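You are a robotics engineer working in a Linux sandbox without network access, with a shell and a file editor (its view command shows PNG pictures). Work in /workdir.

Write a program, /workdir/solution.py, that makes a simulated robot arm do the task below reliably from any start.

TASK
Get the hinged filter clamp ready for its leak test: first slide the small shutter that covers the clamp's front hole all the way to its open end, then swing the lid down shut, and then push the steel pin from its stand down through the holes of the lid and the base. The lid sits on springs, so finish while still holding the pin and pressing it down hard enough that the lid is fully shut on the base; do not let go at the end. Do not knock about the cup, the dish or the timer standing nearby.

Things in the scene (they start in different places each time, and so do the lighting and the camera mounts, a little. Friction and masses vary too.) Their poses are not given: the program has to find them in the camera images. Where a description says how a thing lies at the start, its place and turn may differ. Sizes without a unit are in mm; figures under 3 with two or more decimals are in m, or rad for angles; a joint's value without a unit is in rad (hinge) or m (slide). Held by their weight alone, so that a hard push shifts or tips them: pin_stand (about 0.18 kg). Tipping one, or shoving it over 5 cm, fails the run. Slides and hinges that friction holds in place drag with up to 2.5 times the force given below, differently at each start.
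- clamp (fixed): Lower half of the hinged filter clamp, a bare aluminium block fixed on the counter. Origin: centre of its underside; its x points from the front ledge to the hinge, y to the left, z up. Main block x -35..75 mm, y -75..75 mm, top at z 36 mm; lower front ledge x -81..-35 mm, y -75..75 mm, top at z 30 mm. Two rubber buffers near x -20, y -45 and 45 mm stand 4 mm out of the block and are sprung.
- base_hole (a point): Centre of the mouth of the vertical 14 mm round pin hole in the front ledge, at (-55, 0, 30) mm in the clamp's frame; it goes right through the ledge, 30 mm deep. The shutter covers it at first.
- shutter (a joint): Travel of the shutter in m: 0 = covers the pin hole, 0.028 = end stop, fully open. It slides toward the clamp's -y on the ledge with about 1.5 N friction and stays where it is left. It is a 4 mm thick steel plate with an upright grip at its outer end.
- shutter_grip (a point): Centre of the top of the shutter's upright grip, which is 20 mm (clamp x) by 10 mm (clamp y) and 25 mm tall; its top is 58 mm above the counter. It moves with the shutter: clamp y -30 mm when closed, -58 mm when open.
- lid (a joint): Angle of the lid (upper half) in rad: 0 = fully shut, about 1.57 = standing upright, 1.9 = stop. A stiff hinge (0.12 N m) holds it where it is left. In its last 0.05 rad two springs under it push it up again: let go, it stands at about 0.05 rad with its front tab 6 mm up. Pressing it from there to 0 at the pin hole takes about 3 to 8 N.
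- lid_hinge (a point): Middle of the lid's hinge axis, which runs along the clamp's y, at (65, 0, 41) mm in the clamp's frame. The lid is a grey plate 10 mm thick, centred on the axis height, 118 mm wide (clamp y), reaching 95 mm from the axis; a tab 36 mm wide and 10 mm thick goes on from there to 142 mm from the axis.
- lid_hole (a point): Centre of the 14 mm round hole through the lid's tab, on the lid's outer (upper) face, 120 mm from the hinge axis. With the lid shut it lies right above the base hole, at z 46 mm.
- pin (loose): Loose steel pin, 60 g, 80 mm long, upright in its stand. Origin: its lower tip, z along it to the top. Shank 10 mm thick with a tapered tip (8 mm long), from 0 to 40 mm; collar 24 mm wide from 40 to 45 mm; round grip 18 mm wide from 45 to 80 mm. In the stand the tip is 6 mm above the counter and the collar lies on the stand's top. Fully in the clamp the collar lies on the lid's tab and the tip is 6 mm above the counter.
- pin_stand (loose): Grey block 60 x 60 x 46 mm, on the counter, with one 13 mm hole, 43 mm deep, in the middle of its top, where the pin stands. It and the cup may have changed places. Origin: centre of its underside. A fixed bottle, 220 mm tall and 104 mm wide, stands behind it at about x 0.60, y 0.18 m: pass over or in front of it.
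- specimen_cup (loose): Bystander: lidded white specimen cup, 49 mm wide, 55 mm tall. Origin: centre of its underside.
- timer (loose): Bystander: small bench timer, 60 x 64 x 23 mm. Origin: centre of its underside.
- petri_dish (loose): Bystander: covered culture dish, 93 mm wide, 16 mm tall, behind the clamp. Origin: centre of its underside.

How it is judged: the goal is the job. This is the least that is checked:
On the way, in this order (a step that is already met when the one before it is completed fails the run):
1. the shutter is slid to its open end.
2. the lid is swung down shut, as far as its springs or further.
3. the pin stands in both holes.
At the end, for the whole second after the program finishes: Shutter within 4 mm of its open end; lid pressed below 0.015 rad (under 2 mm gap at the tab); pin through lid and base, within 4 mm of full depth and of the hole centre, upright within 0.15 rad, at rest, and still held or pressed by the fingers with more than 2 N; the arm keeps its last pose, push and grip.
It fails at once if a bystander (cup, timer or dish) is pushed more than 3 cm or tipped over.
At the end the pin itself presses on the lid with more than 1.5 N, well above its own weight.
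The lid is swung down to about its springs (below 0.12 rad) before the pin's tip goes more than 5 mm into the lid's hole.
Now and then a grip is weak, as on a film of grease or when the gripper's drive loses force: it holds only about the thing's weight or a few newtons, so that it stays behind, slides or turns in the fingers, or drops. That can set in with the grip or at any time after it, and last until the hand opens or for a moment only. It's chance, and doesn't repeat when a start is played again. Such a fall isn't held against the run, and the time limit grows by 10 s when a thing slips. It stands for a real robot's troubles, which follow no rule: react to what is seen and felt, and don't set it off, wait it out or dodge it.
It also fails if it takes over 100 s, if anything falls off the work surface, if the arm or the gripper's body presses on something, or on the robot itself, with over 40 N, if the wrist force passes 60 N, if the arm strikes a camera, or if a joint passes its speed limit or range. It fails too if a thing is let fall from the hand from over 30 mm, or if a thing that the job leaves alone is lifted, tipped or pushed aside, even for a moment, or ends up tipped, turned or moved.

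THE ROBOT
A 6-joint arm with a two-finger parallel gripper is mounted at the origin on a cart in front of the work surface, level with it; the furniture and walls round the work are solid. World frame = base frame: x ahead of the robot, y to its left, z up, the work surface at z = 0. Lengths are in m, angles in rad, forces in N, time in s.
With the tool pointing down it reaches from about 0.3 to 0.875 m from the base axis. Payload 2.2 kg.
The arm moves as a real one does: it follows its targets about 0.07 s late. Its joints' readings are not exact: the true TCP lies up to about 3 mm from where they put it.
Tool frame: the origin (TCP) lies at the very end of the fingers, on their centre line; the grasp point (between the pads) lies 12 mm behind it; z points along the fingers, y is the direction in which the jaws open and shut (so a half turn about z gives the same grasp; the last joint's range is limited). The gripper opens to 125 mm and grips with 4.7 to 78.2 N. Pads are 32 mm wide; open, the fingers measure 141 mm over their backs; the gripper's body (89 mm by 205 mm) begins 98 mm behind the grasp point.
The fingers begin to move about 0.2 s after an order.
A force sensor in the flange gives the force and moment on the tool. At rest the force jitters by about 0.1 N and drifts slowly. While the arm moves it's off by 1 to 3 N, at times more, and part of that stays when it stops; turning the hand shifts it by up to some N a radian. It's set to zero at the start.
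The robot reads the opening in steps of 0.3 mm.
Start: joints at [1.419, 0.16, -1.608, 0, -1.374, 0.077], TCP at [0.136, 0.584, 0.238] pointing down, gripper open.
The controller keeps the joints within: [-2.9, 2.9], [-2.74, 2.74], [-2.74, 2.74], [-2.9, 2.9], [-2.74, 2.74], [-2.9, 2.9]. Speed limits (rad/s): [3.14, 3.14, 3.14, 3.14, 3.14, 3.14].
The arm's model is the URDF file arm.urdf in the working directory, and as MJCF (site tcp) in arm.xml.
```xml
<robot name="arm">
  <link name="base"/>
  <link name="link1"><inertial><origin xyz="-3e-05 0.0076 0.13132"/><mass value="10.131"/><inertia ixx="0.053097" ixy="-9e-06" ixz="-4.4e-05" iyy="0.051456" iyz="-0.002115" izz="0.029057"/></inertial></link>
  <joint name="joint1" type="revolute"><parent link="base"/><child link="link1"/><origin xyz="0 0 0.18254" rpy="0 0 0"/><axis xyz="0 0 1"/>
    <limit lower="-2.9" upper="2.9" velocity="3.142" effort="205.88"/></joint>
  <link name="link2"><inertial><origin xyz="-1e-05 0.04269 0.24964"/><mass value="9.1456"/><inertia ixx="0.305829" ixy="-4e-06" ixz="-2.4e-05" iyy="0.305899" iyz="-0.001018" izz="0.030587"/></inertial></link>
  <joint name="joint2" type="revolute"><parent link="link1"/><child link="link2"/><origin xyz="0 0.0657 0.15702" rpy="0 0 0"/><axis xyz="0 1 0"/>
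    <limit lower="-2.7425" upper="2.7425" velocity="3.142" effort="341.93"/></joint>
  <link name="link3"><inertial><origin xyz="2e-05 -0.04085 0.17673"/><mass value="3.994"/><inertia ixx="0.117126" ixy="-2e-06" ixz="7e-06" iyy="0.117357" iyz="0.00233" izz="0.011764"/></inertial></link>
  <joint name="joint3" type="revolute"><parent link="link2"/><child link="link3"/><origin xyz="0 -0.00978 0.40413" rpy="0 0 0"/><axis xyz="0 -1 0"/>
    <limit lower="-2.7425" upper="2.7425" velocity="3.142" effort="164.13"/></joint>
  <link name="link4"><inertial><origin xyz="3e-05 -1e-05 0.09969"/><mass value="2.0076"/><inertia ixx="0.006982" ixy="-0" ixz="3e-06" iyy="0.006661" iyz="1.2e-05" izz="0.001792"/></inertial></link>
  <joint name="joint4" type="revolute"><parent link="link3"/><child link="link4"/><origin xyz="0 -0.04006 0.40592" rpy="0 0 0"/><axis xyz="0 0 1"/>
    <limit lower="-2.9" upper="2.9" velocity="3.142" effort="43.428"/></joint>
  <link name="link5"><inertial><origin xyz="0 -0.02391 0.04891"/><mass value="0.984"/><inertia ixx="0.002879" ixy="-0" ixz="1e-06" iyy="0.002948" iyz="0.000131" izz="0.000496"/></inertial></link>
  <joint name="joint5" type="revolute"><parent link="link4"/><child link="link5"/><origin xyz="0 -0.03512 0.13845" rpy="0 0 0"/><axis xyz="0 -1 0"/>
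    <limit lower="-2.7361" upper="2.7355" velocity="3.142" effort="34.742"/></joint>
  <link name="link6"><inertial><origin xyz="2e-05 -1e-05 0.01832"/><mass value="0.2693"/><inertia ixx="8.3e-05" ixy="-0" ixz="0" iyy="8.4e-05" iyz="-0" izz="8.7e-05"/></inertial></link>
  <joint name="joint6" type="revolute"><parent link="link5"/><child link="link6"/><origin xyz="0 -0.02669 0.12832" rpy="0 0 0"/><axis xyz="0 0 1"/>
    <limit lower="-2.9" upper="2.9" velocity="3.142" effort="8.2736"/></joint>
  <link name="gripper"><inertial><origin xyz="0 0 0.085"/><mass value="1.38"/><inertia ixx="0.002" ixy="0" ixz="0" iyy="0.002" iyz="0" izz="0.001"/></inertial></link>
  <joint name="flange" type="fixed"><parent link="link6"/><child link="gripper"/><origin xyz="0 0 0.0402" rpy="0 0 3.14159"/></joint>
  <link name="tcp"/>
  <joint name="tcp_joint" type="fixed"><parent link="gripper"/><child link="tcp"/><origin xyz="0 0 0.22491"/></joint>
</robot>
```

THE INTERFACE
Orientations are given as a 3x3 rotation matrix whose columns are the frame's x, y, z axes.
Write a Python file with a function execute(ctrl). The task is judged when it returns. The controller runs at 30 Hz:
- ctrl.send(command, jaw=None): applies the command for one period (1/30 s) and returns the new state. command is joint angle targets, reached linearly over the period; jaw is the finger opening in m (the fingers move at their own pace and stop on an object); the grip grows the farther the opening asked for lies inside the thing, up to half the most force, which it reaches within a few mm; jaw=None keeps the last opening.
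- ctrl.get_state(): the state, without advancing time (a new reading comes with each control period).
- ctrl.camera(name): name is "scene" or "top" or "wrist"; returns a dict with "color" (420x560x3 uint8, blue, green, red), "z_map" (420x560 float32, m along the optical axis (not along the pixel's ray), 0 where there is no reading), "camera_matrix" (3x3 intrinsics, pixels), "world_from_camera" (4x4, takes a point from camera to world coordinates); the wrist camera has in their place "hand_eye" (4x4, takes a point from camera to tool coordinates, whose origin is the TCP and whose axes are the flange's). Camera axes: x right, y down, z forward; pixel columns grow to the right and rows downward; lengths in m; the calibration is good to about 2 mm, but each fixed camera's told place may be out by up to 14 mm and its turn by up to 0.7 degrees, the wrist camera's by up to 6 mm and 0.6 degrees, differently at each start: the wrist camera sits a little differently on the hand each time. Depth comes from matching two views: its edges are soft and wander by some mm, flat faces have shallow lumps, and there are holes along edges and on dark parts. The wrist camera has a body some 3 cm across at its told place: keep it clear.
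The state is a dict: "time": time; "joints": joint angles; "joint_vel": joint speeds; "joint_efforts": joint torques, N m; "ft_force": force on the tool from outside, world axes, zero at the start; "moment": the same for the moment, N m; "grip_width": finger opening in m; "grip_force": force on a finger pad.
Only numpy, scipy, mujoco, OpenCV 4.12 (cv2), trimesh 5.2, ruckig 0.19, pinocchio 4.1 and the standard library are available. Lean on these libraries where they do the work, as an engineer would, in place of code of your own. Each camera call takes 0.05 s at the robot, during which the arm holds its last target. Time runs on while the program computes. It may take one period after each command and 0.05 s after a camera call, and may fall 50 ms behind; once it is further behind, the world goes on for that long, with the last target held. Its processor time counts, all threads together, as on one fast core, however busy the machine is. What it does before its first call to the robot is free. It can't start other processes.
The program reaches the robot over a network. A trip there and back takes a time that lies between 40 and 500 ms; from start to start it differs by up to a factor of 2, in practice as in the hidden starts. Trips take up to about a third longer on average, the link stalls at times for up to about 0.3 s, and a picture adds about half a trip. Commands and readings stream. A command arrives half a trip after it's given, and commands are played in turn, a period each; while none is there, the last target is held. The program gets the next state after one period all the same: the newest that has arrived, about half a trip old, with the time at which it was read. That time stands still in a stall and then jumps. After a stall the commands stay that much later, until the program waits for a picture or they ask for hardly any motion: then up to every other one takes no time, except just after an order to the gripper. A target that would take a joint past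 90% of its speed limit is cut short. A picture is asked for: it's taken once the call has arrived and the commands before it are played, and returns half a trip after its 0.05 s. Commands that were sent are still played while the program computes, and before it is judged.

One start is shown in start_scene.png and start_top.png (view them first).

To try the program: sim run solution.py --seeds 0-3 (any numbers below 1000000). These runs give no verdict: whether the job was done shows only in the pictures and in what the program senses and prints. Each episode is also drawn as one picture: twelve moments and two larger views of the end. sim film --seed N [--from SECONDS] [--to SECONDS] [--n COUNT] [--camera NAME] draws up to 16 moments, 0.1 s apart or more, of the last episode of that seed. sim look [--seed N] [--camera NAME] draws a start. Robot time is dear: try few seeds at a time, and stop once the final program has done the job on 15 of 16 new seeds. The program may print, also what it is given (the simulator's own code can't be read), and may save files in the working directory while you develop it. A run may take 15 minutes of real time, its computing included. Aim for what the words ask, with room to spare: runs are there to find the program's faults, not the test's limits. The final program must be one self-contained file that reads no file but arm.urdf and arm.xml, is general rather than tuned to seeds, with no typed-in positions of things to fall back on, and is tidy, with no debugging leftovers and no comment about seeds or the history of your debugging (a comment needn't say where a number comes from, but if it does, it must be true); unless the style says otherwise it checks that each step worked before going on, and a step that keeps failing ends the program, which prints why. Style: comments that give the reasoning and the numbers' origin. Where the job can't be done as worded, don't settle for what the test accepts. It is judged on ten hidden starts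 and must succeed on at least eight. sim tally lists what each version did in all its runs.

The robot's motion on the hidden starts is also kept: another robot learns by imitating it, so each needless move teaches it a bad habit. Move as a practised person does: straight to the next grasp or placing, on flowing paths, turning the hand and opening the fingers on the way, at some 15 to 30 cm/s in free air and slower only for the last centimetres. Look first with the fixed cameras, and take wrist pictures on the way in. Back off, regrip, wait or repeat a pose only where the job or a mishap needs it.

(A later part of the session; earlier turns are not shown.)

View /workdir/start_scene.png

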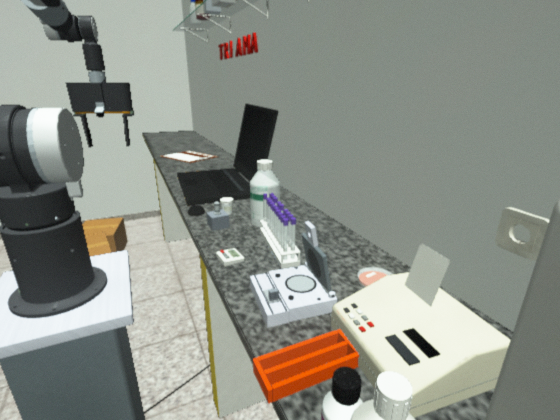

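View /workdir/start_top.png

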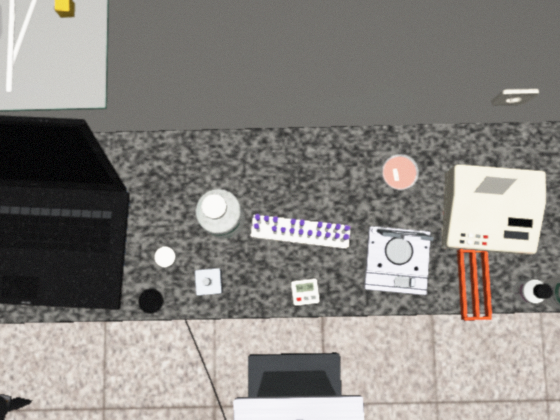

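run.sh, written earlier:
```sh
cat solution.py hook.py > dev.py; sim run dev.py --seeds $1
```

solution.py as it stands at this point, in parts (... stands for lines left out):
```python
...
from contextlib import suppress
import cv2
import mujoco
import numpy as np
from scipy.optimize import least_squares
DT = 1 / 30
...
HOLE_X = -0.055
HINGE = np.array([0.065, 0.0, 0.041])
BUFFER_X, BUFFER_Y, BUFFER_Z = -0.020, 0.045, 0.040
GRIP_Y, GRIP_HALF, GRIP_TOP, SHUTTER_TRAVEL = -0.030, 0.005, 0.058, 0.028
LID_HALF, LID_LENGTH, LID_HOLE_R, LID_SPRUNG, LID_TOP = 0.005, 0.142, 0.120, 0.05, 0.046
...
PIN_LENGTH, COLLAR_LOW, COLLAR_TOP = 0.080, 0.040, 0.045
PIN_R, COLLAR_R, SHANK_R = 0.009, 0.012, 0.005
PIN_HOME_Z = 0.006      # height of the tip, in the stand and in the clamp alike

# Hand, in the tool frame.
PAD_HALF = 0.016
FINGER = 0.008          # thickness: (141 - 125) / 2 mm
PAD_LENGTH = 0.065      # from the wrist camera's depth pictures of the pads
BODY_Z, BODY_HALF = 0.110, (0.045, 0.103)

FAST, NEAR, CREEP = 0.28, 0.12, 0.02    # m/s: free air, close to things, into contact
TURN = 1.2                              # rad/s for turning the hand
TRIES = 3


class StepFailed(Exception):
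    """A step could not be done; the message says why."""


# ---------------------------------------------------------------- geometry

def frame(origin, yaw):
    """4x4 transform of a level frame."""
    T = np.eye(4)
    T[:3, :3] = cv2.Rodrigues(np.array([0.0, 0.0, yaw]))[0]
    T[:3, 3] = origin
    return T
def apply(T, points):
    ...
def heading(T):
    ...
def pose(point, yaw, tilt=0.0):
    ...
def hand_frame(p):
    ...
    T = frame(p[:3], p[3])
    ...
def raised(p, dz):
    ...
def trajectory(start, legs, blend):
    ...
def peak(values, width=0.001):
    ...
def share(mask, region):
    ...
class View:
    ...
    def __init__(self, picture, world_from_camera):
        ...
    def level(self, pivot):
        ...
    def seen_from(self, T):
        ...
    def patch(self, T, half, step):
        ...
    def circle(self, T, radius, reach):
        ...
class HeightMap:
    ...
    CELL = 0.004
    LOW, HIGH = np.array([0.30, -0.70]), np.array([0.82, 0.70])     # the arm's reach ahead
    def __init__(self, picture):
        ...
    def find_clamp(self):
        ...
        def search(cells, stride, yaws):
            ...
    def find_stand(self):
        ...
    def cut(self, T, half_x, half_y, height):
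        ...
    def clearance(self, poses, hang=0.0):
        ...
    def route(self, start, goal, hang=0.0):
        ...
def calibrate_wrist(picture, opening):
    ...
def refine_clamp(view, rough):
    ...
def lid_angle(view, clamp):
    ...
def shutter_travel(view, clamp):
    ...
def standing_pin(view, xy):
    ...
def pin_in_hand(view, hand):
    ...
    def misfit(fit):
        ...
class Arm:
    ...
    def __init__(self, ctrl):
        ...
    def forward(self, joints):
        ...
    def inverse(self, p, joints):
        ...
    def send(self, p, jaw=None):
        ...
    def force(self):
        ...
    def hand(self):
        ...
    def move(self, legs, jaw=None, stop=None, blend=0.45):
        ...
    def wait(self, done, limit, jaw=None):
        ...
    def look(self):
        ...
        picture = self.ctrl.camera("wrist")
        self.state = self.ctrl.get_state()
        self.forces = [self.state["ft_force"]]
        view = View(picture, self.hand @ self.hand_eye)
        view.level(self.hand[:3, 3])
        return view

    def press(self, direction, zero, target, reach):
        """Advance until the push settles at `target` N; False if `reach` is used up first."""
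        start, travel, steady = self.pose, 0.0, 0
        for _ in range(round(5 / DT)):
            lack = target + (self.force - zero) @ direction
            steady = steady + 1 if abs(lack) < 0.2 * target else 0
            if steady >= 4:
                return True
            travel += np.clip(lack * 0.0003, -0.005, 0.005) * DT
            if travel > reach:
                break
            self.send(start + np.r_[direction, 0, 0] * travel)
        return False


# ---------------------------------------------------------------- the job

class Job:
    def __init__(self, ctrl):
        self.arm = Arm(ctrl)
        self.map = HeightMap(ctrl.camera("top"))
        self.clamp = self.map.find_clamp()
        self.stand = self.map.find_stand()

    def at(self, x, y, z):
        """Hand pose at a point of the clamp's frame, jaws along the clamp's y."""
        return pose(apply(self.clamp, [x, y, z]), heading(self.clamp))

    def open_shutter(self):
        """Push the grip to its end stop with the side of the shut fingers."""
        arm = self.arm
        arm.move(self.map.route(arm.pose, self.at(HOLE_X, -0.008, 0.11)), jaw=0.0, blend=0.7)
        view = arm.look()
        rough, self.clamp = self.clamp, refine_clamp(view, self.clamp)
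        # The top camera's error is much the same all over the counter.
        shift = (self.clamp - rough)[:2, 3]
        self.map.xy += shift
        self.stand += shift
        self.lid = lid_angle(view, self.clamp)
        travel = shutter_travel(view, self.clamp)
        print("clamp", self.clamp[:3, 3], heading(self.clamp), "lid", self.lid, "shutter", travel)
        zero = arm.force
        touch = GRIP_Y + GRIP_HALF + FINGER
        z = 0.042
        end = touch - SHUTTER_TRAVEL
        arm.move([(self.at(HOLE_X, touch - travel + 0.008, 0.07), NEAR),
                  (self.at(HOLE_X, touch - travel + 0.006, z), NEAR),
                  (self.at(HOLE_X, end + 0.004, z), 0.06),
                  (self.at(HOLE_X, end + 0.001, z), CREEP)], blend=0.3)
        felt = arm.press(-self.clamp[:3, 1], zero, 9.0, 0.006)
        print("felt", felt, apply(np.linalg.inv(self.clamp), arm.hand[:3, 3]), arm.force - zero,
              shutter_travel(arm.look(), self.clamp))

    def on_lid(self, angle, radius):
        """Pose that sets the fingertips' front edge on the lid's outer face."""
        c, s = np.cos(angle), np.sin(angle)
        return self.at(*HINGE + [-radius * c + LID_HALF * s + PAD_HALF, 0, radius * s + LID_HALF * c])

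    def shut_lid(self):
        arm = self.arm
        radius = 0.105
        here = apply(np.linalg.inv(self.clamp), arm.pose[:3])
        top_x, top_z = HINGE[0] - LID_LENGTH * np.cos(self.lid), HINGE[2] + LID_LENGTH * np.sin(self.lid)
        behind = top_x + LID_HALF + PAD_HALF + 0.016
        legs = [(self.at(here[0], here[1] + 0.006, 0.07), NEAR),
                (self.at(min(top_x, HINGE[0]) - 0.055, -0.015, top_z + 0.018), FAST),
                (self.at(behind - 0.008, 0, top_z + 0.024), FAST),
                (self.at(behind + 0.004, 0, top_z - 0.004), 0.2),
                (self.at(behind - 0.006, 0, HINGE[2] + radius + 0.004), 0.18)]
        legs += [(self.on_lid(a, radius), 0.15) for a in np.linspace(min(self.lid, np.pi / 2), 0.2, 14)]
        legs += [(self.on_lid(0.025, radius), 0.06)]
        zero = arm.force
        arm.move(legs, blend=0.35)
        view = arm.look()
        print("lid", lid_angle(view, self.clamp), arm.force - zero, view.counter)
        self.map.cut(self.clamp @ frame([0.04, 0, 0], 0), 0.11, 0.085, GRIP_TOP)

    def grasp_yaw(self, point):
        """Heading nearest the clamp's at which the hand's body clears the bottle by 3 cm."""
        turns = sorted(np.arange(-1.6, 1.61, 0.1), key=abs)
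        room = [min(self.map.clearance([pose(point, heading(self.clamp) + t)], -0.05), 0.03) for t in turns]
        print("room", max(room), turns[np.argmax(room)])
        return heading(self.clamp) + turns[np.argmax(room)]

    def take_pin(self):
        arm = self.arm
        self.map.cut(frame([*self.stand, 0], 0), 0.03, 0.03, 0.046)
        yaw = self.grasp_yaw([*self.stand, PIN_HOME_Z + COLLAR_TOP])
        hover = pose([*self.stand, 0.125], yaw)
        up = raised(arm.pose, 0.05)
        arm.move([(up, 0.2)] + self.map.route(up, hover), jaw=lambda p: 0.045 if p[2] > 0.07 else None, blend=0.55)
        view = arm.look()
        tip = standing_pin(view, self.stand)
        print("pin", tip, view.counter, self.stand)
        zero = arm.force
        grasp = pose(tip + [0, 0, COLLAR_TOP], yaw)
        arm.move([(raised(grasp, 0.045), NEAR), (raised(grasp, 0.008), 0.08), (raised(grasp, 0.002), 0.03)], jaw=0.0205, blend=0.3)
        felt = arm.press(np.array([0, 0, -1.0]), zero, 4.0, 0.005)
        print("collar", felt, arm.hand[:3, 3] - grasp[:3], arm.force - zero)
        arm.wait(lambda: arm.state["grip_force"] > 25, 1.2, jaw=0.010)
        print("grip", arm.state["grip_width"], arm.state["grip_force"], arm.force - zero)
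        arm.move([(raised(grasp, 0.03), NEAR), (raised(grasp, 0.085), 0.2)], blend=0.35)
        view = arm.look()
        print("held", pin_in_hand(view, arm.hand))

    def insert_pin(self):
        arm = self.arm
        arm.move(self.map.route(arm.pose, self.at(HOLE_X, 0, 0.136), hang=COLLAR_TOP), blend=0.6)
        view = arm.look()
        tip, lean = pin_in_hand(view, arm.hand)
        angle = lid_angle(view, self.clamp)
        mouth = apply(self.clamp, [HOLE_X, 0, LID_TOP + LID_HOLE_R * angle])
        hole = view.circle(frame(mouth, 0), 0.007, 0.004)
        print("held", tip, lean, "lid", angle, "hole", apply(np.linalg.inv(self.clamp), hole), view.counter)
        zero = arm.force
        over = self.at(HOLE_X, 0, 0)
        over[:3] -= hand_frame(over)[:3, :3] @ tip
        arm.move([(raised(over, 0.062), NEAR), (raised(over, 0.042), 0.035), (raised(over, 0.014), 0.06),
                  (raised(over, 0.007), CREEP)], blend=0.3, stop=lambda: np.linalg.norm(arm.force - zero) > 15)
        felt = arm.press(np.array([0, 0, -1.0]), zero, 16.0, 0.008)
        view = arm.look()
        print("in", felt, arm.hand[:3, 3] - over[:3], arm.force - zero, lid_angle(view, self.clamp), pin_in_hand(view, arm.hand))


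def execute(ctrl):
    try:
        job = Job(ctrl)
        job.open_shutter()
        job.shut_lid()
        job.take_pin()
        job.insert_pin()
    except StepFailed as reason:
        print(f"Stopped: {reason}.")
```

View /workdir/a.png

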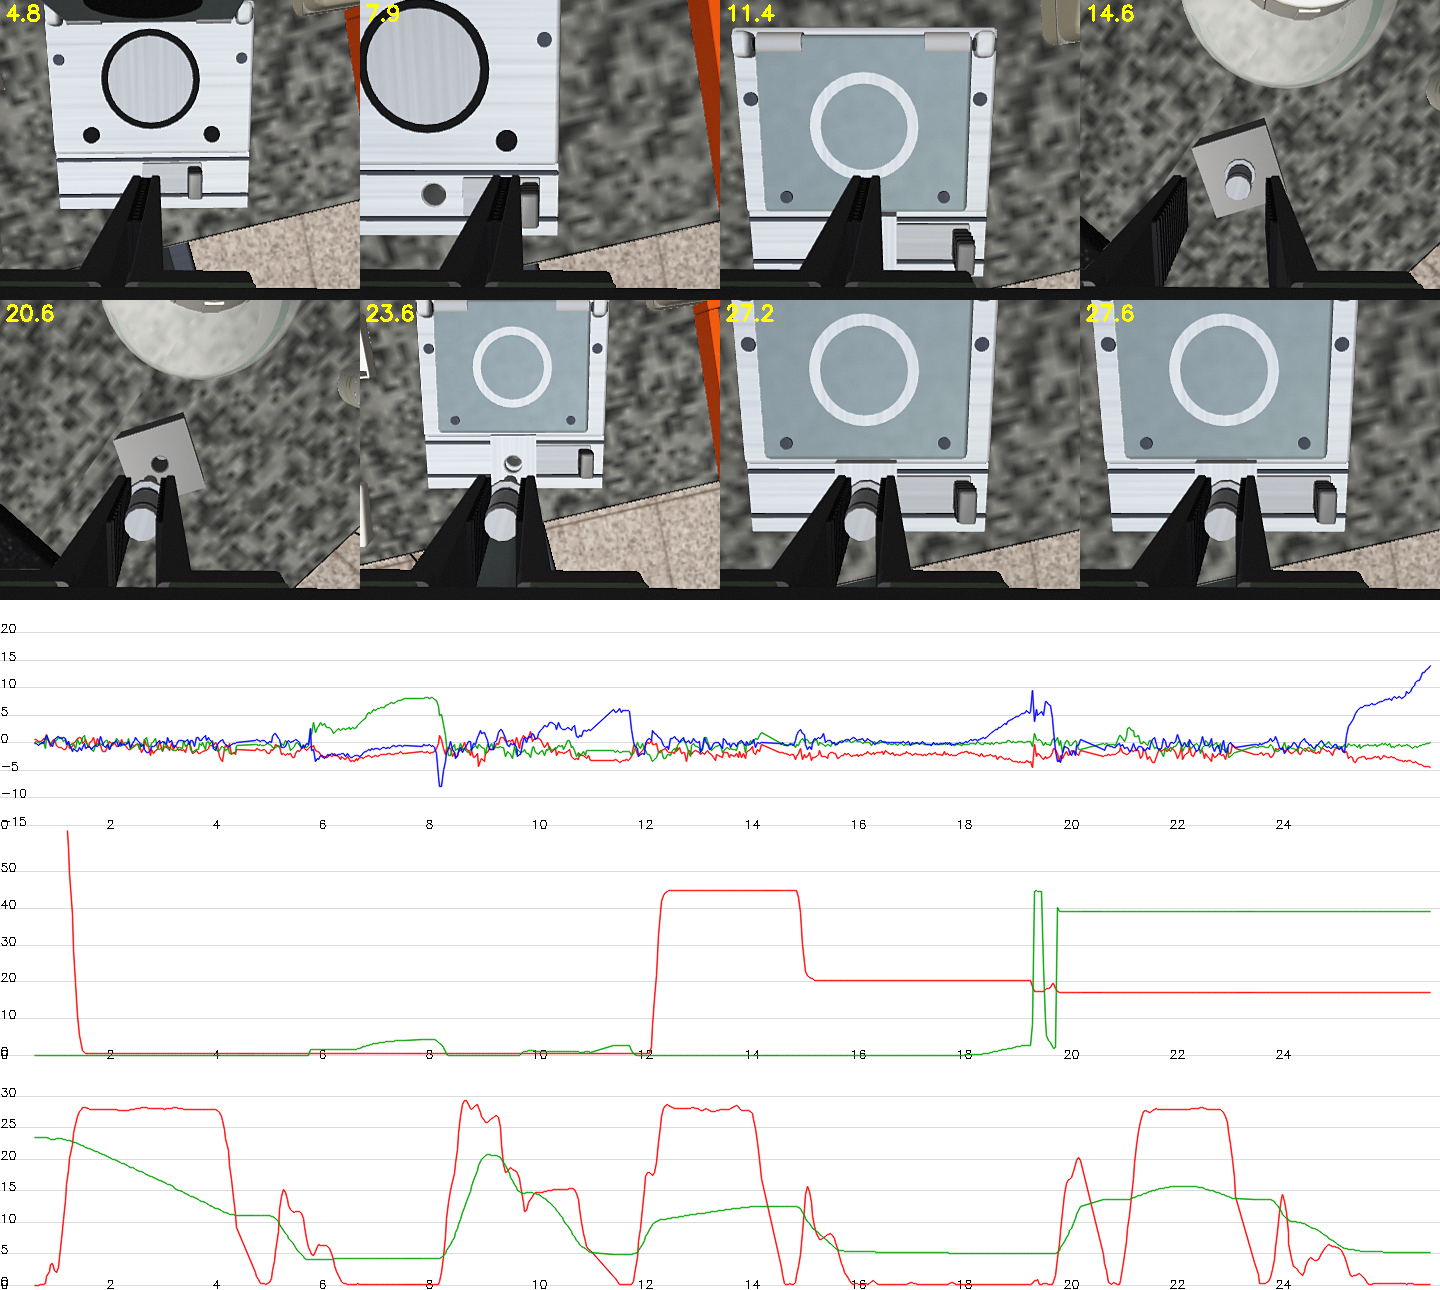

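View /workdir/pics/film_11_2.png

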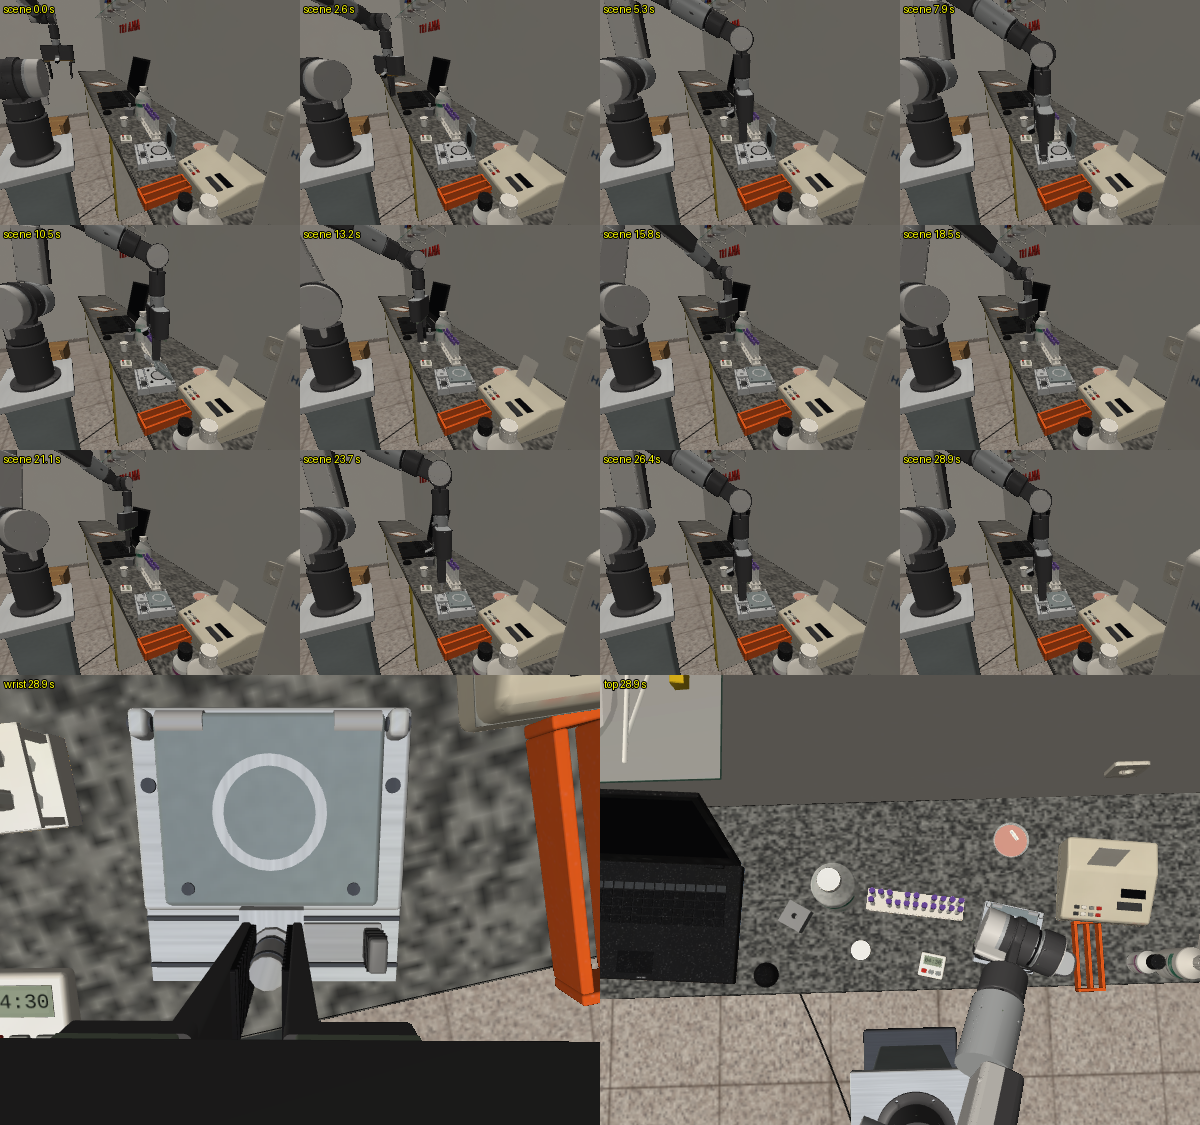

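```bash
cd /workdir; cat > tr.py <<'E'
import sys,pickle,numpy as np,lib
np.set_printoptions(precision=1,suppress=True,linewidth=160,floatmode='fixed')
log,pics=pickle.load(open(sys.argv[1],'rb'))
for a in sys.argv[2:]:
    t0,t1,k=map(float,a.split(':'));print()
    for q,j,s in [l for l in log if t0<=l[2]['time']<=t1][::int(k)]:
        print('%.2f'%s['time'],lib.fk(q)[:3,3]*1e3,lib.fk(s['joints'])[:3,3]*1e3,s['ft_force'],j,'%.1f %.1f'%(s['grip_width']*1e3,s['grip_force']))
E
python tr.py data/r78e1.pkl 5.5:8.4:4 17.6:19:5 19:20:1 24.8:28:4
```

```text

5.50 [ 416.1 -246.4   43.9] [ 417.1 -242.8   67.0] [-2.8 -1.1  0.2] None 0.3 0.0
5.63 [ 414.3 -253.3   41.8] [ 416.5 -244.2   51.4] [-1.7 -0.6 -0.0] None 0.3 0.0
5.77 [ 412.4 -261.0   41.8] [ 414.4 -247.0   41.0] [-1.4 -0.8 -0.2] None 0.3 0.0
5.90 [ 410.4 -268.6   41.8] [ 412.6 -253.2   40.2] [-0.6  3.7 -1.3] None 0.3 1.6
6.03 [ 409.1 -273.7   41.8] [ 410.7 -261.5   40.7] [-2.3  3.6 -2.4] None 0.3 1.6
6.17 [ 408.7 -275.4   41.8] [ 409.0 -269.6   41.0] [-2.7  2.6 -2.1] None 0.3 1.5
6.30 [ 408.7 -275.6   41.8] [ 408.3 -274.4   41.4] [-2.0  1.9 -2.4] None 0.3 1.5
6.43 [ 408.6 -275.8   41.8] [ 408.3 -275.3   41.6] [-2.6  2.4 -2.0] None 0.3 1.5
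6.57 [ 408.5 -276.1   41.8] [ 408.4 -275.4   41.7] [-3.2  2.7 -2.6] None 0.3 1.5
6.70 [ 408.4 -276.4   41.8] [ 408.4 -275.5   41.7] [-3.0  2.7 -2.4] None 0.3 1.5
6.83 [ 408.4 -276.6   41.8] [ 408.4 -275.6   41.7] [-2.9  4.3 -1.7] None 0.3 2.3
6.97 [ 408.3 -276.8   41.8] [ 408.4 -275.6   41.7] [-2.5  5.3 -1.5] None 0.3 2.8
7.10 [ 408.3 -276.9   41.8] [ 408.4 -275.6   41.7] [-2.6  6.2 -1.2] None 0.3 3.3
7.23 [ 408.3 -277.1   41.8] [ 408.4 -275.6   41.7] [-2.2  6.4 -0.9] None 0.3 3.5
7.37 [ 408.2 -277.2   41.8] [ 408.4 -275.6   41.7] [-2.2  7.2 -0.8] None 0.3 3.8
7.49 [ 408.2 -277.3   41.8] [ 408.4 -275.6   41.7] [-2.0  7.6 -0.5] None 0.3 3.9
7.94 [ 408.2 -277.3   41.8] [ 408.3 -275.7   41.7] [-1.6  7.9 -0.7] None 0.3 4.2
8.07 [ 408.4 -276.4   46.0] [ 408.3 -275.7   41.7] [-2.0  8.1 -0.4] None 0.3 4.2
8.21 [ 409.4 -273.7   59.7] [ 408.3 -275.6   41.7] [-1.1  7.6 -2.0] None 0.3 4.0
8.34 [ 416.8 -270.9   82.1] [ 407.5 -275.5   46.3] [-1.1  3.2 -5.1] None 0.3 1.9

17.62 [538.5 285.5  50.8] [538.5 285.6  51.2] [-2.2 -0.4 -0.2] None 20.4 0.0
17.79 [538.5 285.5  50.6] [538.6 285.7  51.0] [-2.2 -0.4 -0.0] None 20.4 0.0
17.96 [538.5 285.5  50.4] [538.3 285.5  50.6] [-2.3 -0.5 -0.3] None 20.4 0.0
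18.12 [538.5 285.5  50.2] [538.4 285.6  50.5] [-1.8 -0.4 -0.1] None 20.4 0.0
18.29 [538.5 285.5  50.0] [538.5 285.6  50.3] [-2.0 -0.2  0.3] None 20.4 0.0
18.46 [538.5 285.5  49.8] [538.5 285.6  50.2] [-2.0 -0.3  0.7] None 20.4 0.2
18.62 [538.5 285.5  49.6] [538.5 285.6  50.0] [-2.2 -0.3  1.7] None 20.4 0.7
18.79 [538.5 285.5  49.5] [538.5 285.6  50.0] [-2.7 -0.1  2.8] None 20.4 1.2
18.96 [538.5 285.5  49.5] [538.5 285.6  49.9] [-3.0  0.3  3.8] None 20.4 1.7

19.02 [538.5 285.5  49.5] [538.5 285.6  49.9] [-3.4  0.0  4.1] None 20.4 1.9
19.06 [538.5 285.5  49.5] [538.6 285.6  49.9] [-3.4  0.2  4.4] 0.01 20.4 2.0
19.09 [538.5 285.5  49.5] [538.6 285.6  49.9] [-3.4 -0.1  4.6] 0.01 20.4 2.1
19.12 [538.5 285.5  49.5] [538.6 285.6  49.8] [-3.4  0.1  4.7] 0.01 20.4 2.2
19.16 [538.5 285.5  49.5] [538.6 285.6  49.8] [-3.6  0.2  4.7] 0.01 20.4 2.3
19.19 [538.5 285.5  49.5] [538.6 285.6  49.8] [-3.4  0.1  5.1] 0.01 20.4 2.4
19.23 [538.5 285.5  49.5] [538.6 285.6  49.8] [-3.6  0.2  5.3] 0.01 20.4 2.5
19.26 [538.5 285.5  49.5] [538.6 285.6  49.8] [-3.6 -0.0  5.3] 0.01 20.4 2.5
19.29 [538.5 285.5  49.5] [538.6 285.6  49.8] [-3.6  0.0  5.5] 0.01 20.4 2.6
19.32 [538.5 285.5  49.5] [538.6 285.6  49.8] [-3.3  0.2  5.8] 0.01 20.4 2.6
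19.36 [538.5 285.5  49.5] [538.6 285.6  49.8] [-3.6  0.2  5.3] 0.01 20.4 2.6
19.39 [538.5 285.5  49.5] [538.6 285.6  49.8] [-3.4  0.3  5.7] 0.01 20.4 2.6
19.43 [538.5 285.5  49.5] [538.5 285.5  49.8] [-4.6 -0.8  9.4] 0.01 18.8 8.4
19.46 [538.5 285.5  49.5] [539.2 285.9  50.0] [-0.3  1.7  3.9] 0.01 17.4 44.6
19.49 [538.5 285.5  49.5] [539.3 285.9  50.0] [-2.6  0.5  6.0] None 17.4 44.7
19.52 [538.5 285.5  49.8] [539.3 285.9  50.0] [-1.9  0.4  5.0] None 17.4 44.6
19.56 [538.5 285.5  50.5] [539.3 285.9  50.0] [-2.3  0.5  5.2] None 17.4 44.7
19.59 [538.5 285.5  51.8] [539.3 285.9  50.0] [-2.8  0.2  5.6] None 17.4 44.7
19.62 [538.5 285.5  53.8] [539.3 285.9  50.2] [-3.0 -0.5  4.9] None 17.4 24.2
19.66 [538.5 285.5  56.5] [539.3 285.9  50.2] [-2.5 -0.0  7.4] None 17.8 9.5
19.69 [538.5 285.5  59.8] [539.4 285.9  50.1] [-2.8 -0.3  7.5] None 18.1 5.2
19.73 [538.5 285.5  63.5] [539.4 285.9  50.2] [-2.7 -0.4  6.9] None 18.1 3.9
19.76 [538.5 285.5  67.5] [539.4 285.8  50.1] [-2.5 -0.6  6.7] None 18.4 3.3
19.79 [538.5 285.5  71.7] [539.3 285.9  50.0] [-1.8  0.5  4.3] None 19.4 2.3
19.82 [538.5 285.5  76.3] [538.8 285.6  50.1] [-1.2  0.7  2.1] None 19.4 1.9
19.85 [538.5 285.5  81.2] [538.2 285.3  50.6] [-1.2  0.2 -1.5] None 18.1 2.0
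19.89 [538.5 285.5  86.6] [536.3 284.2  52.4] [-2.1  1.0 -3.4] None 17.4 40.2
19.93 [538.5 285.5  92.4] [535.2 283.5  55.2] [-3.5 -0.6 -3.2] None 17.1 39.1
19.96 [538.5 285.5  98.7] [535.1 283.4  59.1] [-2.4  0.3 -3.7] None 17.1 39.1
19.99 [538.5 285.5 105.2] [535.6 283.7  64.0] [-2.9 -1.7 -2.0] None 17.1 39.1

24.80 [ 419.7 -232.9   69.9] [ 420.0 -233.0   86.4] [-1.6 -0.8 -0.4] None 17.1 39.1
24.93 [ 419.7 -232.9   62.2] [ 419.9 -233.0   79.3] [-1.5 -0.4 -0.6] None 17.1 39.1
25.07 [ 419.7 -232.9   57.6] [ 419.5 -232.9   70.4] [-2.4 -0.7 -1.0] None 17.1 39.1
25.19 [ 419.7 -232.9   54.9] [ 419.6 -232.9   63.1] [-1.1 -0.7 -1.3] None 17.1 39.1
25.33 [ 419.7 -232.9   52.8] [ 419.2 -232.6   57.4] [-1.6 -0.9  1.2] None 17.1 39.1
25.47 [ 419.7 -232.9   52.4] [ 420.3 -233.2   56.0] [-3.4 -0.3  4.4] None 17.1 39.1
25.60 [ 419.7 -232.9   52.0] [ 420.2 -233.2   53.7] [-2.8 -1.1  6.4] None 17.1 39.1
25.73 [ 419.7 -232.9   51.6] [ 420.2 -233.2   53.1] [-2.9 -0.4  6.6] None 17.1 39.1
25.87 [ 419.7 -232.9   51.2] [ 420.2 -233.2   52.8] [-2.5 -0.5  7.0] None 17.1 39.1
26.00 [ 419.7 -232.9   50.9] [ 420.2 -233.2   52.5] [-2.7 -0.2  7.5] None 17.1 39.1
26.13 [ 419.7 -232.9   50.6] [ 420.2 -233.2   52.2] [-2.8 -0.2  7.9] None 17.1 39.1
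26.27 [ 419.7 -232.9   50.3] [ 420.4 -233.3   52.0] [-3.1 -0.6  8.0] None 17.1 39.1
26.40 [ 419.7 -232.9   50.0] [ 420.3 -233.3   51.7] [-3.4 -0.5  8.3] None 17.1 39.1
26.53 [ 419.7 -232.9   49.7] [ 420.6 -233.5   51.6] [-3.2 -0.7  9.3] None 17.1 39.1
26.67 [ 419.7 -232.9   49.4] [ 420.6 -233.5   51.6] [-3.8 -0.8 11.3] None 17.1 39.1
26.79 [ 419.7 -232.9   49.3] [ 420.6 -233.5   51.6] [-4.4 -0.4 12.8] None 17.1 39.1
```

```bash
cd /workdir; python - <<'E'
s=open('solution.py').read()
s=s.replace('PAD_LENGTH = 0.065      # from the wrist camera\'s depth pictures of the pads','PAD_LENGTH = 0.064      # measured in wrist pictures and confirmed by touch')
s=s.replace('''TRIES = 3
''','''STIFFNESS = 6000                        # N/m of overtravel; measured 5 to 7 N/mm at the clamp
PRESS = 16.0                            # N on the pin: twice the most that the lid needs
JAW_WIDE, JAW_LOOSE, JAW_TIGHT = 0.050, 0.028, 0.010    # tight gives the full 39 N on the pin
SEAT = 0.001                            # fingertips above the collar, which stops any slip upward
TRIES = 3
''')
s=s.replace('''# ---------------------------------------------------------------- geometry
''','''class PinLost(StepFailed):
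    """The pin is no longer in the hand."""


# ---------------------------------------------------------------- geometry
''')
a=s.index('    def press(self');b=s.index('# ---------------------------------------------------------------- the job')
s=s[:a].rstrip()+'\n\n\n'+s[b:]
a=s.index('    def open_shutter');
s=s[:a]+'''    def open_shutter(self):
        """Push the grip to its end stop with the side of the shut fingers."""
        arm = self.arm
        arm.move(self.map.route(arm.pose, self.at(HOLE_X, -0.008, 0.11)), jaw=0.0, blend=0.6)
        view = arm.look()
        rough, self.clamp = self.clamp, refine_clamp(view, self.clamp)
        # The top camera's error is much the same all over the counter.
        shift = (self.clamp - rough)[:2, 3]
        self.map.xy += shift
        self.stand += shift
        self.lid = lid_angle(view, self.clamp)
        travel = shutter_travel(view, self.clamp)
        print("DBG clamp", self.clamp[:3, 3], heading(self.clamp), "lid", self.lid, "shutter", travel, shift)

        def beside(travel, z=0.043):                # 9 mm over the plate, 15 mm down the grip
            return self.at(HOLE_X, GRIP_Y + GRIP_HALF + FINGER - travel, z)

        zero = arm.force
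        legs = [(beside(travel - 0.008, 0.07), NEAR), (beside(travel - 0.006), NEAR),
                (beside(SHUTTER_TRAVEL - 0.003), 0.06)]
        for attempt in range(1, TRIES + 1):
            # 1.5 mm past the stop builds about 9 N; the slide's drag alone is under 4 N.
            arm.move(legs + [(beside(SHUTTER_TRAVEL + 0.0015 * attempt), CREEP)], blend=0.3)
            travel = shutter_travel(arm.look(), self.clamp)
            push = (arm.force - zero) @ self.clamp[:3, 1]
            print("DBG shutter", travel, push, apply(np.linalg.inv(self.clamp), arm.hand[:3, 3]))
            if travel > SHUTTER_TRAVEL - 0.002 and push > 5:
                return
            legs = []
        raise StepFailed(f"the shutter stops at {travel * 1000:.1f} mm under {push:.1f} N")

    def on_lid(self, angle, radius):
        """Pose that sets the fingertips' front edge on the lid's outer face."""
        c, s = np.cos(angle), np.sin(angle)
        return self.at(*HINGE + [-radius * c + LID_HALF * s + PAD_HALF, 0, radius * s + LID_HALF * c])

    def shut_lid(self):
        """Reach over the lid and draw it down its arc with the shut fingers."""
        arm = self.arm
        radius = 0.105                              # on the tab, 8 mm short of its hole
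        for _ in range(TRIES):
            x, y, z = apply(np.linalg.inv(self.clamp), arm.pose[:3])
            top_x = HINGE[0] - LID_LENGTH * np.cos(self.lid)
            top_z = HINGE[2] + LID_LENGTH * np.sin(self.lid)
            behind = top_x + LID_HALF + PAD_HALF + 0.016
            # First off the shutter's grip, so that the fingers don't drag on it as they rise.
            legs = [(self.at(x, y + 0.005, z + 0.003), 0.08), (self.at(x, y + 0.008, 0.07), 0.2)]
            if self.lid > 0.8:
                legs += [(self.at(min(top_x, HINGE[0]) - 0.055, -0.015, top_z + 0.018), FAST),
                         (self.at(behind - 0.008, 0, top_z + 0.024), FAST),
                         (self.at(behind + 0.004, 0, top_z - 0.004), 0.2),
                         (self.at(behind - 0.006, 0, HINGE[2] + radius + 0.004), 0.18)]
            legs += [(self.on_lid(a, radius), 0.15) for a in np.linspace(min(self.lid, np.pi / 2), 0.2, 14)]
            legs += [(self.on_lid(LID_SPRUNG / 2, radius), 0.06)]
            zero = arm.force
            arm.move(legs, blend=0.35, stop=lambda: np.linalg.norm(arm.force - zero) > 25)
            self.lid = lid_angle(arm.look(), self.clamp)
            print("DBG lid", self.lid, arm.force)
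            if self.lid < LID_SPRUNG + 0.02:
                self.map.cut(self.clamp @ frame([0.04, 0, 0], 0), 0.11, 0.085, GRIP_TOP)
                return
        raise StepFailed(f"the lid stays at {self.lid:.2f} rad")

    def grasp_yaw(self, xy):
        """Heading nearest the clamp's at which the hand's body clears the bottle by 3 cm."""
        yaws = heading(self.clamp) + np.array(sorted(np.arange(-1.6, 1.61, 0.1), key=abs))
        room = [min(self.map.clearance([pose([*xy, PIN_HOME_Z + COLLAR_TOP], yaw)], -0.05), 0.03)
                for yaw in yaws]
        print("DBG room", max(room), yaws[np.argmax(room)])
        return yaws[np.argmax(room)]

    def holding(self):
        """Whether something as thick as the pin's grip is between the pads."""
        return self.arm.state["grip_width"] > 2 * PIN_R - 0.004

    def firm(self):
        """Whether the pads squeeze the pin's grip (not its collar) with most of their force."""
        state = self.arm.state
        return state["grip_force"] > 25 and abs(state["grip_width"] - 2 * PIN_R) < 0.003

    def grasp(self, tip):
        """Close on an upright pin just above its collar, coming down from above it."""
        arm = self.arm
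        grasp = pose(tip + [0, 0, COLLAR_TOP + SEAT], arm.pose[3])
        height = arm.pose[2] - grasp[2]
        legs = [(raised(grasp, h), v) for h, v in ((0.045, NEAR), (0.006, 0.1)) if h < height]
        # The fingers start 0.2 s after the order, so it is given during the last millimetres.
        arm.move(legs + [(grasp, 0.04)], blend=0.3,
                 jaw=lambda p: JAW_LOOSE if abs(p[2] - grasp[2]) > 0.001 or not legs else JAW_TIGHT)
        for _ in range(TRIES):
            if arm.wait(self.firm, 1.2, jaw=JAW_TIGHT):
                return
            print("The grip on the pin is not firm; gripping again.")
            on_collar = arm.state["grip_width"] > 2 * COLLAR_R - 0.002
            self.let_go()
            if on_collar:
                arm.move([(raised(arm.pose, 0.002), CREEP)], blend=0.2)
        raise StepFailed("the fingers get no firm grip on the pin")

    def let_go(self):
        self.arm.wait(lambda: self.arm.state["grip_width"] > JAW_LOOSE - 0.002, 1.5, jaw=JAW_LOOSE)

    def reach_pin(self):
        """Go to the stand and look at the pin from above it."""
        arm = self.arm
        self.map.cut(frame([*self.stand, 0], 0), 0.03, 0.03, 0.046)
        hover = pose([*self.stand, 0.125], self.grasp_yaw(self.stand))
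        up = raised(arm.pose, 0.05)
        arm.move([(up, 0.2)] + self.map.route(up, hover), blend=0.5,
                 jaw=lambda p: JAW_WIDE if p[2] > 0.07 else None)
        tip = standing_pin(arm.look(), self.stand)
        print("DBG pin", tip, self.stand)
        if tip is None:
            raise StepFailed("the wrist camera does not show the pin in its stand")
        return tip

    def lift_pin(self, tip):
        """Draw the pin out of the stand, putting it back for a new grip if it slides."""
        arm = self.arm
        for _ in range(TRIES + 1):
            self.grasp(tip)
            # 40 mm of shank, 35 mm by which it could slide and still be held, 8 mm to spare:
            # however it slips, the pin can't catch on the stand once the hand moves off.
            arm.move([(raised(arm.pose, 0.03), NEAR), (raised(arm.pose, 0.083), 0.2)], blend=0.3)
            view = arm.look()
            held = pin_in_hand(view, arm.hand) if self.holding() else None
            print("DBG lifted", held, arm.state["grip_width"], arm.state["grip_force"])
            if held and self.firm() and held[0][2] < COLLAR_TOP + SEAT + 0.004 and abs(held[1]) < 0.1:
                return
            print("The pin slipped on the way up; gripping again.")
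            if held:
                self.lower_into(tip, *held, depth=0.002)
            self.let_go()
            if not held or abs(arm.pose[4]) > 0.01:
                arm.move([(pose([*tip[:2], 0.125], arm.pose[3]), NEAR)], jaw=JAW_WIDE)
                tip = standing_pin(arm.look(), tip[:2])
                if tip is None:
                    raise PinLost("the pin fell beside its stand")
        raise StepFailed("the pin keeps slipping out of the fingers")

    def lower_into(self, home, tip, lean, depth):
        """Lower the held pin upright until its tip is `depth` above `home`; False if it jams.

        Both holes' mouths lie 40 to 46 mm above home. It goes slowly there, and over the last
        8 mm, where the collar meets the sprung lid.
        """
        arm = self.arm
        goal = pose(home, arm.pose[3], -lean if abs(lean) > 0.03 else 0.0)
        goal[:3] -= hand_frame(goal)[:3, :3] @ tip
        zero = arm.force

        def jammed():
            force = arm.force - zero
            free = arm.hand[2, 3] - goal[2] > 0.012
            return np.linalg.norm(force[:2]) > 15 or force[2] > (9 if free else 2 * PRESS)

        return arm.move([(raised(goal, 0.052), NEAR), (raised(goal, 0.038), 0.03),
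                         (raised(goal, 0.008), 0.07), (raised(goal, depth), CREEP)],
                        blend=0.3, stop=jammed)

    def insert_pin(self):
        """Carry the pin to the clamp and push it through both holes."""
        arm = self.arm
        hover = self.at(HOLE_X, 0, 0.135)           # the hole shows just past the pin's tip
        legs = self.map.route(arm.pose, hover, hang=COLLAR_TOP)
        for _ in range(TRIES):
            arm.move(legs, blend=0.55, stop=lambda: not self.holding())
            view = arm.look()
            held = pin_in_hand(view, arm.hand) if self.holding() else None
            if not held:
                raise PinLost("the pin fell from the fingers")
            home = apply(self.clamp, [HOLE_X, 0, PIN_HOME_Z])
            angle = lid_angle(view, self.clamp)
            hole = view.circle(frame(apply(self.clamp, [HOLE_X, 0, LID_TOP + LID_HOLE_R * angle]), 0), 0.007, 0.004)
            print("DBG held", held, "lid", angle, "hole", apply(np.linalg.inv(self.clamp), hole), view.counter - self.clamp[2, 3])
            self.zero = arm.force
            seated = held[0][2] < COLLAR_TOP + SEAT + 0.002 and abs(held[1]) < 0.03
            if self.lower_into(home, *held, depth=-PRESS / STIFFNESS if seated else 0.005):
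                return
            print("The pin jammed on its way in; lifting it to look again.")
            legs = [(hover, NEAR)]
        raise StepFailed("the pin does not go into the holes")

    def press_pin(self):
        """Set the push on the pin and confirm that the lid is down and the pin home."""
        arm = self.arm
        for _ in range(2 * TRIES):
            arm.wait(lambda: False, 0.2)
            view = arm.look()
            push = (arm.force - self.zero)[2]
            angle = lid_angle(view, self.clamp)
            held = pin_in_hand(view, arm.hand)
            tip = apply(np.linalg.inv(self.clamp) @ arm.hand, held[0])
            print("DBG press", push, arm.force - self.zero, angle, held, tip, arm.state["grip_width"], arm.state["grip_force"])
            if abs(push - PRESS) < 5:
                return
            arm.move([(raised(arm.pose, np.clip((push - PRESS) / STIFFNESS, -0.003, 0.003)), CREEP)], blend=0.2)


def execute(ctrl):
    try:
        job = Job(ctrl)
        job.open_shutter()
        job.shut_lid()
        job.lift_pin(job.reach_pin())
        job.insert_pin()
        job.press_pin()
    except StepFailed as reason:
        print(f"Stopped: {reason}.")
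'''
open('solution.py','w').write(s)
h=open('hook.py').read()
h=h.replace("    name =","""    g=[(round(s['time'],2),round(s['grip_force'],1),round(s['grip_width']*1e3,1)) for a,(q,j,s) in zip(log[:-1],log[1:]) if a[2]['grip_force']>25>=s['grip_force']]
    print('dips',g)
    name =""")
open('hook.py','w').write(h)
E
sh run.sh 0-7
```

```text
seed 0: ran (20.69 s, 0.14 s of it while the program computed)
  peaks (forces smoothed over 0.04 s; joint_speed as a share of its limit): {'wrist_N': 16.55, 'joint_speed': 0.26}
  printed:
    DBG clamp [ 0.5193 -0.2574 -0.0006] -0.28806772019304283 lid 1.4774990520179256 shutter 0.003073823131799089 [-0.0027  0.0006]
    DBG shutter 0.02783400381316628 8.928474638483838 [-0.0558 -0.0444  0.0427]
    DBG lid 0.029604425814984153 [ 2.2223 -5.1071  5.735 ]
    DBG room 0.03 -0.2880677201930415
    DBG pin [0.4441 0.1862 0.0048] [0.4513 0.1906]
    DBG lifted (array([-0.0004,  0.    ,  0.0456]), np.float64(0.005955968061810816)) 0.017085 39.097732363734394
    DBG held (array([-0.001 ,  0.    ,  0.0456]), np.float64(-0.006403661041322419)) lid 0.04623040084280368 hole [-0.0543  0.0006  0.0515] 0.00027148211610565696
    DBG press 17.612094615363926 [-2.9069  1.4668 17.6121] -0.002099346044420039 (array([0.0009, 0.    , 0.0456]), np.float64(0.023035038060077635)) [-0.0519 -0.0003  0.0058] 0.017085 39.10061717033386
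    dips []
    data/r77fd.pkl
seed 1: ran (21.08 s, 0.15 s of it while the program computed)
  peaks (forces smoothed over 0.04 s; joint_speed as a share of its limit): {'wrist_N': 14.51, 'joint_speed': 0.3}
  printed:
    DBG clamp [ 0.4888 -0.2225 -0.0004] 0.2720809567660572 lid 1.5976078323279415 shutter 0.005157246143689093 [ 0.0108 -0.0165]
    DBG shutter 0.027461869738372918 7.352234538646311 [-0.0553 -0.0445  0.0427]
    DBG lid 0.026394947285662537 [-4.4698  0.3149  5.6119]
    DBG room 0.03 -0.327919043233942
    DBG pin [0.5005 0.2661 0.0054] [0.5008 0.2735]
    DBG lifted (array([0.0001, 0.    , 0.0462]), np.float64(0.01625359037063709)) 0.017085 39.09672460751608
    DBG held (array([-0.0003,  0.    ,  0.0462]), np.float64(0.007817609446851793)) lid 0.050947481994571386 hole [-0.0542 -0.0008  0.0521] 0.0004680545698029396
    DBG press 15.064406477909793 [-1.4224  0.2867 15.0644] -0.00470393480013577 (array([0.0006, 0.    , 0.046 ]), np.float64(0.02522006511791783)) [-0.0531 -0.0012  0.0056] 0.017085 39.10895739973057
    dips []
    data/r9c58.pkl
seed 2: ran (22.68 s, 0.24 s of it while the program computed)
  peaks (forces smoothed over 0.04 s; joint_speed as a share of its limit): {'wrist_N': 20.51, 'joint_speed': 0.32}
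  printed:
    DBG clamp [ 0.4728 -0.2464 -0.0013] -0.24923756595449886 lid 1.6725436969716403 shutter 0.0011215484947076082 [-0.0092 -0.0044]
    DBG shutter 0.028364994691123094 8.916388599659852 [-0.0557 -0.0442  0.0427]
    DBG lid 0.02723381562502042 [-3.4812 -1.3616  6.3673]
    DBG room 0.03 -0.8492375659544981
    DBG pin [0.5385 0.2855 0.0049] [0.5448 0.2856]
    DBG lifted (array([-0.0023,  0.    ,  0.0458]), np.float64(-0.02808068670654781)) 0.017085 39.0938016949076
    DBG held (array([-0.0006,  0.    ,  0.0458]), np.float64(-0.002987764467266755)) lid 0.04891955845581358 hole [-0.0542  0.0002  0.0519] 0.0003107078764946487
    DBG press 20.65501365143046 [-3.3625  1.6695 20.655 ] 0.0015208082570291603 (array([-0.0005,  0.    ,  0.0458]), np.float64(0.0006809941642768537)) [-0.0538 -0.0005  0.0062] 0.017085 39.10192251205444
    dips []
    data/r6730.pkl
seed 3: ran (19.82 s, 0.09 s of it while the program computed)
  peaks (forces smoothed over 0.04 s; joint_speed as a share of its limit): {'wrist_N': 13.43, 'joint_speed': 0.26}
  printed:
    DBG clamp [ 0.4844 -0.247  -0.0004] 0.04966949333925375 lid 1.5485073909917166 shutter 0.004775785275385275 [0.0024 0.015 ]
    DBG shutter 0.027913456779734225 9.488050472543694 [-0.0556 -0.0444  0.0426]
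    DBG lid 0.026852531166497662 [-1.865  -0.944   5.2847]
    DBG room 0.03 0.049669493339255084
    DBG pin [0.4508 0.1099 0.0046] [0.4564 0.113 ]
    DBG lifted (array([0.0007, 0.    , 0.0457]), np.float64(0.0136034343254366)) 0.017085 39.099966287612915
    DBG held (array([-0.    ,  0.    ,  0.0456]), np.float64(0.0026198768468327607)) lid 0.038461588986137024 hole [-0.0546  0.0004  0.0506] 0.00015676412092114115
    DBG press 14.183698556807919 [-2.1613  1.7264 14.1837] -0.005406065061223625 (array([0.0014, 0.    , 0.0456]), np.float64(0.019328025265634985)) [-0.0525 -0.0009  0.0055] 0.017085 39.10655732393934
    dips []
    data/rabdc.pkl
seed 4: ran (23.12 s, 0.28 s of it while the program computed)
  peaks (forces smoothed over 0.04 s; joint_speed as a share of its limit): {'wrist_N': 13.92, 'joint_speed': 0.25}
  printed:
    DBG clamp [ 0.5651 -0.259  -0.0003] -0.24571124104070874 lid 1.5201962659079762 shutter 0.002948759575775353 [ 0.0111 -0.005 ]
    DBG shutter 0.028318353722034645 8.128517761540405 [-0.0557 -0.0445  0.0426]
    DBG lid 0.028246516694780427 [0.6829 4.0434 4.6631]
    DBG room 0.03 -0.2457112410407074
    DBG pin [0.5237 0.3466 0.0055] [0.5291 0.349 ]
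    DBG lifted (array([-0.    ,  0.    ,  0.0462]), np.float64(0.0005397654597905422)) 0.017085 39.097721530124545
    DBG held (array([0.0004, 0.    , 0.0461]), np.float64(0.006407300060567209)) lid 0.04516054901628226 hole [-0.0546  0.0001  0.0514] 1.4731163181173955e-05
    DBG press 15.293561787536667 [-3.1145  1.5261 15.2936] -0.004677211689704641 (array([0.0017, 0.    , 0.0462]), np.float64(0.025254675359820483)) [-0.0527 -0.0005  0.0055] 0.017085 39.101446866989136
    dips []
    data/raa19.pkl
seed 5: ran (26.39 s, 0.16 s of it while the program computed)
  peaks (forces smoothed over 0.04 s; joint_speed as a share of its limit): {'wrist_N': 15.98, 'joint_speed': 0.26}
  printed:
    DBG clamp [ 0.5141 -0.2318 -0.0007] -0.13326908181369884 lid 1.651398078961397 shutter 0.0033076131946422477 [0.0001 0.0022]
    DBG shutter 0.027914218139083374 8.275518703875221 [-0.0552 -0.0443  0.0428]
    DBG lid 0.026023341059375177 [1.2767 0.4015 5.7639]
    DBG room 0.03 0.06673091818630267
    DBG pin [0.4767 0.0536 0.0047] [0.4781 0.0602]
    DBG lifted (array([0.0039, 0.    , 0.0459]), np.float64(0.06312537905912628)) 0.01742 20.984323024749756
    The pin slipped on the way up; gripping again.
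    DBG lifted (array([0.0006, 0.    , 0.046 ]), np.float64(0.02236049379233127)) 0.017085 39.09972131252289
    DBG held (array([-0.0006,  0.    ,  0.0461]), np.float64(-0.0009665522059222614)) lid 0.0437035606577235 hole [-0.0548  0.0002  0.0512] -1.2707162540677897e-05
    DBG press 16.61914221871932 [-2.9293  1.1362 16.6191] -0.0037310978830297215 (array([0.001 , 0.    , 0.0461]), np.float64(0.01986256115368409)) [-0.0526 -0.0006  0.0057] 0.017085 39.102835162498195
    dips [(13.59, 24.4, 17.4)]
    data/r5dad.pkl
seed 6: ran (20.12 s, 0.1 s of it while the program computed)
  peaks (forces smoothed over 0.04 s; joint_speed as a share of its limit): {'wrist_N': 15.26, 'joint_speed': 0.24}
  printed:
    DBG clamp [ 0.4713 -0.2548 -0.0003] -0.07273921219721458 lid 1.5317042995909376 shutter 0.004056818094768683 [0.0013 0.0072]
    DBG shutter 0.02814972114469333 8.97948025485502 [-0.0554 -0.0444  0.0427]
    DBG lid 0.02751556574975776 [ 0.2708 -4.1141  5.8336]
    DBG room 0.03 -0.07273921219721324
    DBG pin [0.434  0.0388 0.0045] [0.4313 0.0412]
    DBG lifted (array([-0.0018,  0.    ,  0.0455]), np.float64(-0.011359813438388608)) 0.017085 39.09997522830963
    DBG held (array([-0.0015,  0.    ,  0.0455]), np.float64(-0.008116475437620908)) lid 0.04037001725785823 hole [-0.0548  0.0002  0.0508] -0.00021948178437401235
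    DBG press 16.158602384475923 [-3.1069  1.7185 16.1586] -0.005952424912429671 (array([0.0002, 0.    , 0.0455]), np.float64(0.017230489337343616)) [-0.0525 -0.0005  0.0054] 0.017085 39.10429098927125
    dips []
    data/r05a8.pkl
seed 7: ran (21.27 s, 0.09 s of it while the program computed)
  peaks (forces smoothed over 0.04 s; joint_speed as a share of its limit): {'wrist_N': 21.73, 'joint_speed': 0.26}
  printed:
    DBG clamp [ 0.4681 -0.2475 -0.0014] -0.15923987291118194 lid 1.5281803594310195 shutter -0.0002273969248069163 [-0.0019  0.0065]
    DBG shutter 0.028299159167453763 8.957109360815451 [-0.0551 -0.0443  0.0428]
    DBG lid 0.028283573305462717 [-1.3146 -1.2383  5.3662]
    DBG room 0.020099973872028845 -0.05923987291118052
    DBG pin [0.4841 0.175  0.0046] [0.4881 0.1805]
    DBG lifted (array([-0.0009,  0.    ,  0.0456]), np.float64(-0.005709185979151383)) 0.017085 39.09930251444166
    DBG held (array([-0.0003,  0.    ,  0.0455]), np.float64(-0.0021136780749107884)) lid 0.05341552667357255 hole [-0.054   0.0002  0.0524] 0.00028669480461158666
    DBG press 22.289454396724487 [-4.6118  2.522  22.2895] 0.0020589842357154747 (array([0.001 , 0.    , 0.0455]), np.float64(0.017477473127032357)) [-0.0526 -0.0006  0.0063] 0.017085 39.12449286872288
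    DBG press 20.756561551202417 [-4.3676  2.139  20.7566] 0.0022522949375689966 (array([0.0007, 0.    , 0.0455]), np.float64(0.01531892320092816)) [-0.0529 -0.0006  0.0063] 0.017085 39.120168994995765
    dips []
    data/r5b53.pkl
seed 0 drawn, picture: /workdir/pics/film_19_0.png
seed 1 drawn, picture: /workdir/pics/film_19_1.png
seed 2 drawn, picture: /workdir/pics/film_19_2.png
seed 3 drawn, picture: /workdir/pics/film_19_3.png
seed 4 drawn, picture: /workdir/pics/film_19_4.png
seed 5 drawn, picture: /workdir/pics/film_19_5.png
seed 6 drawn, picture: /workdir/pics/film_19_6.png
seed 7 drawn, picture: /workdir/pics/film_19_7.png
8 run
```

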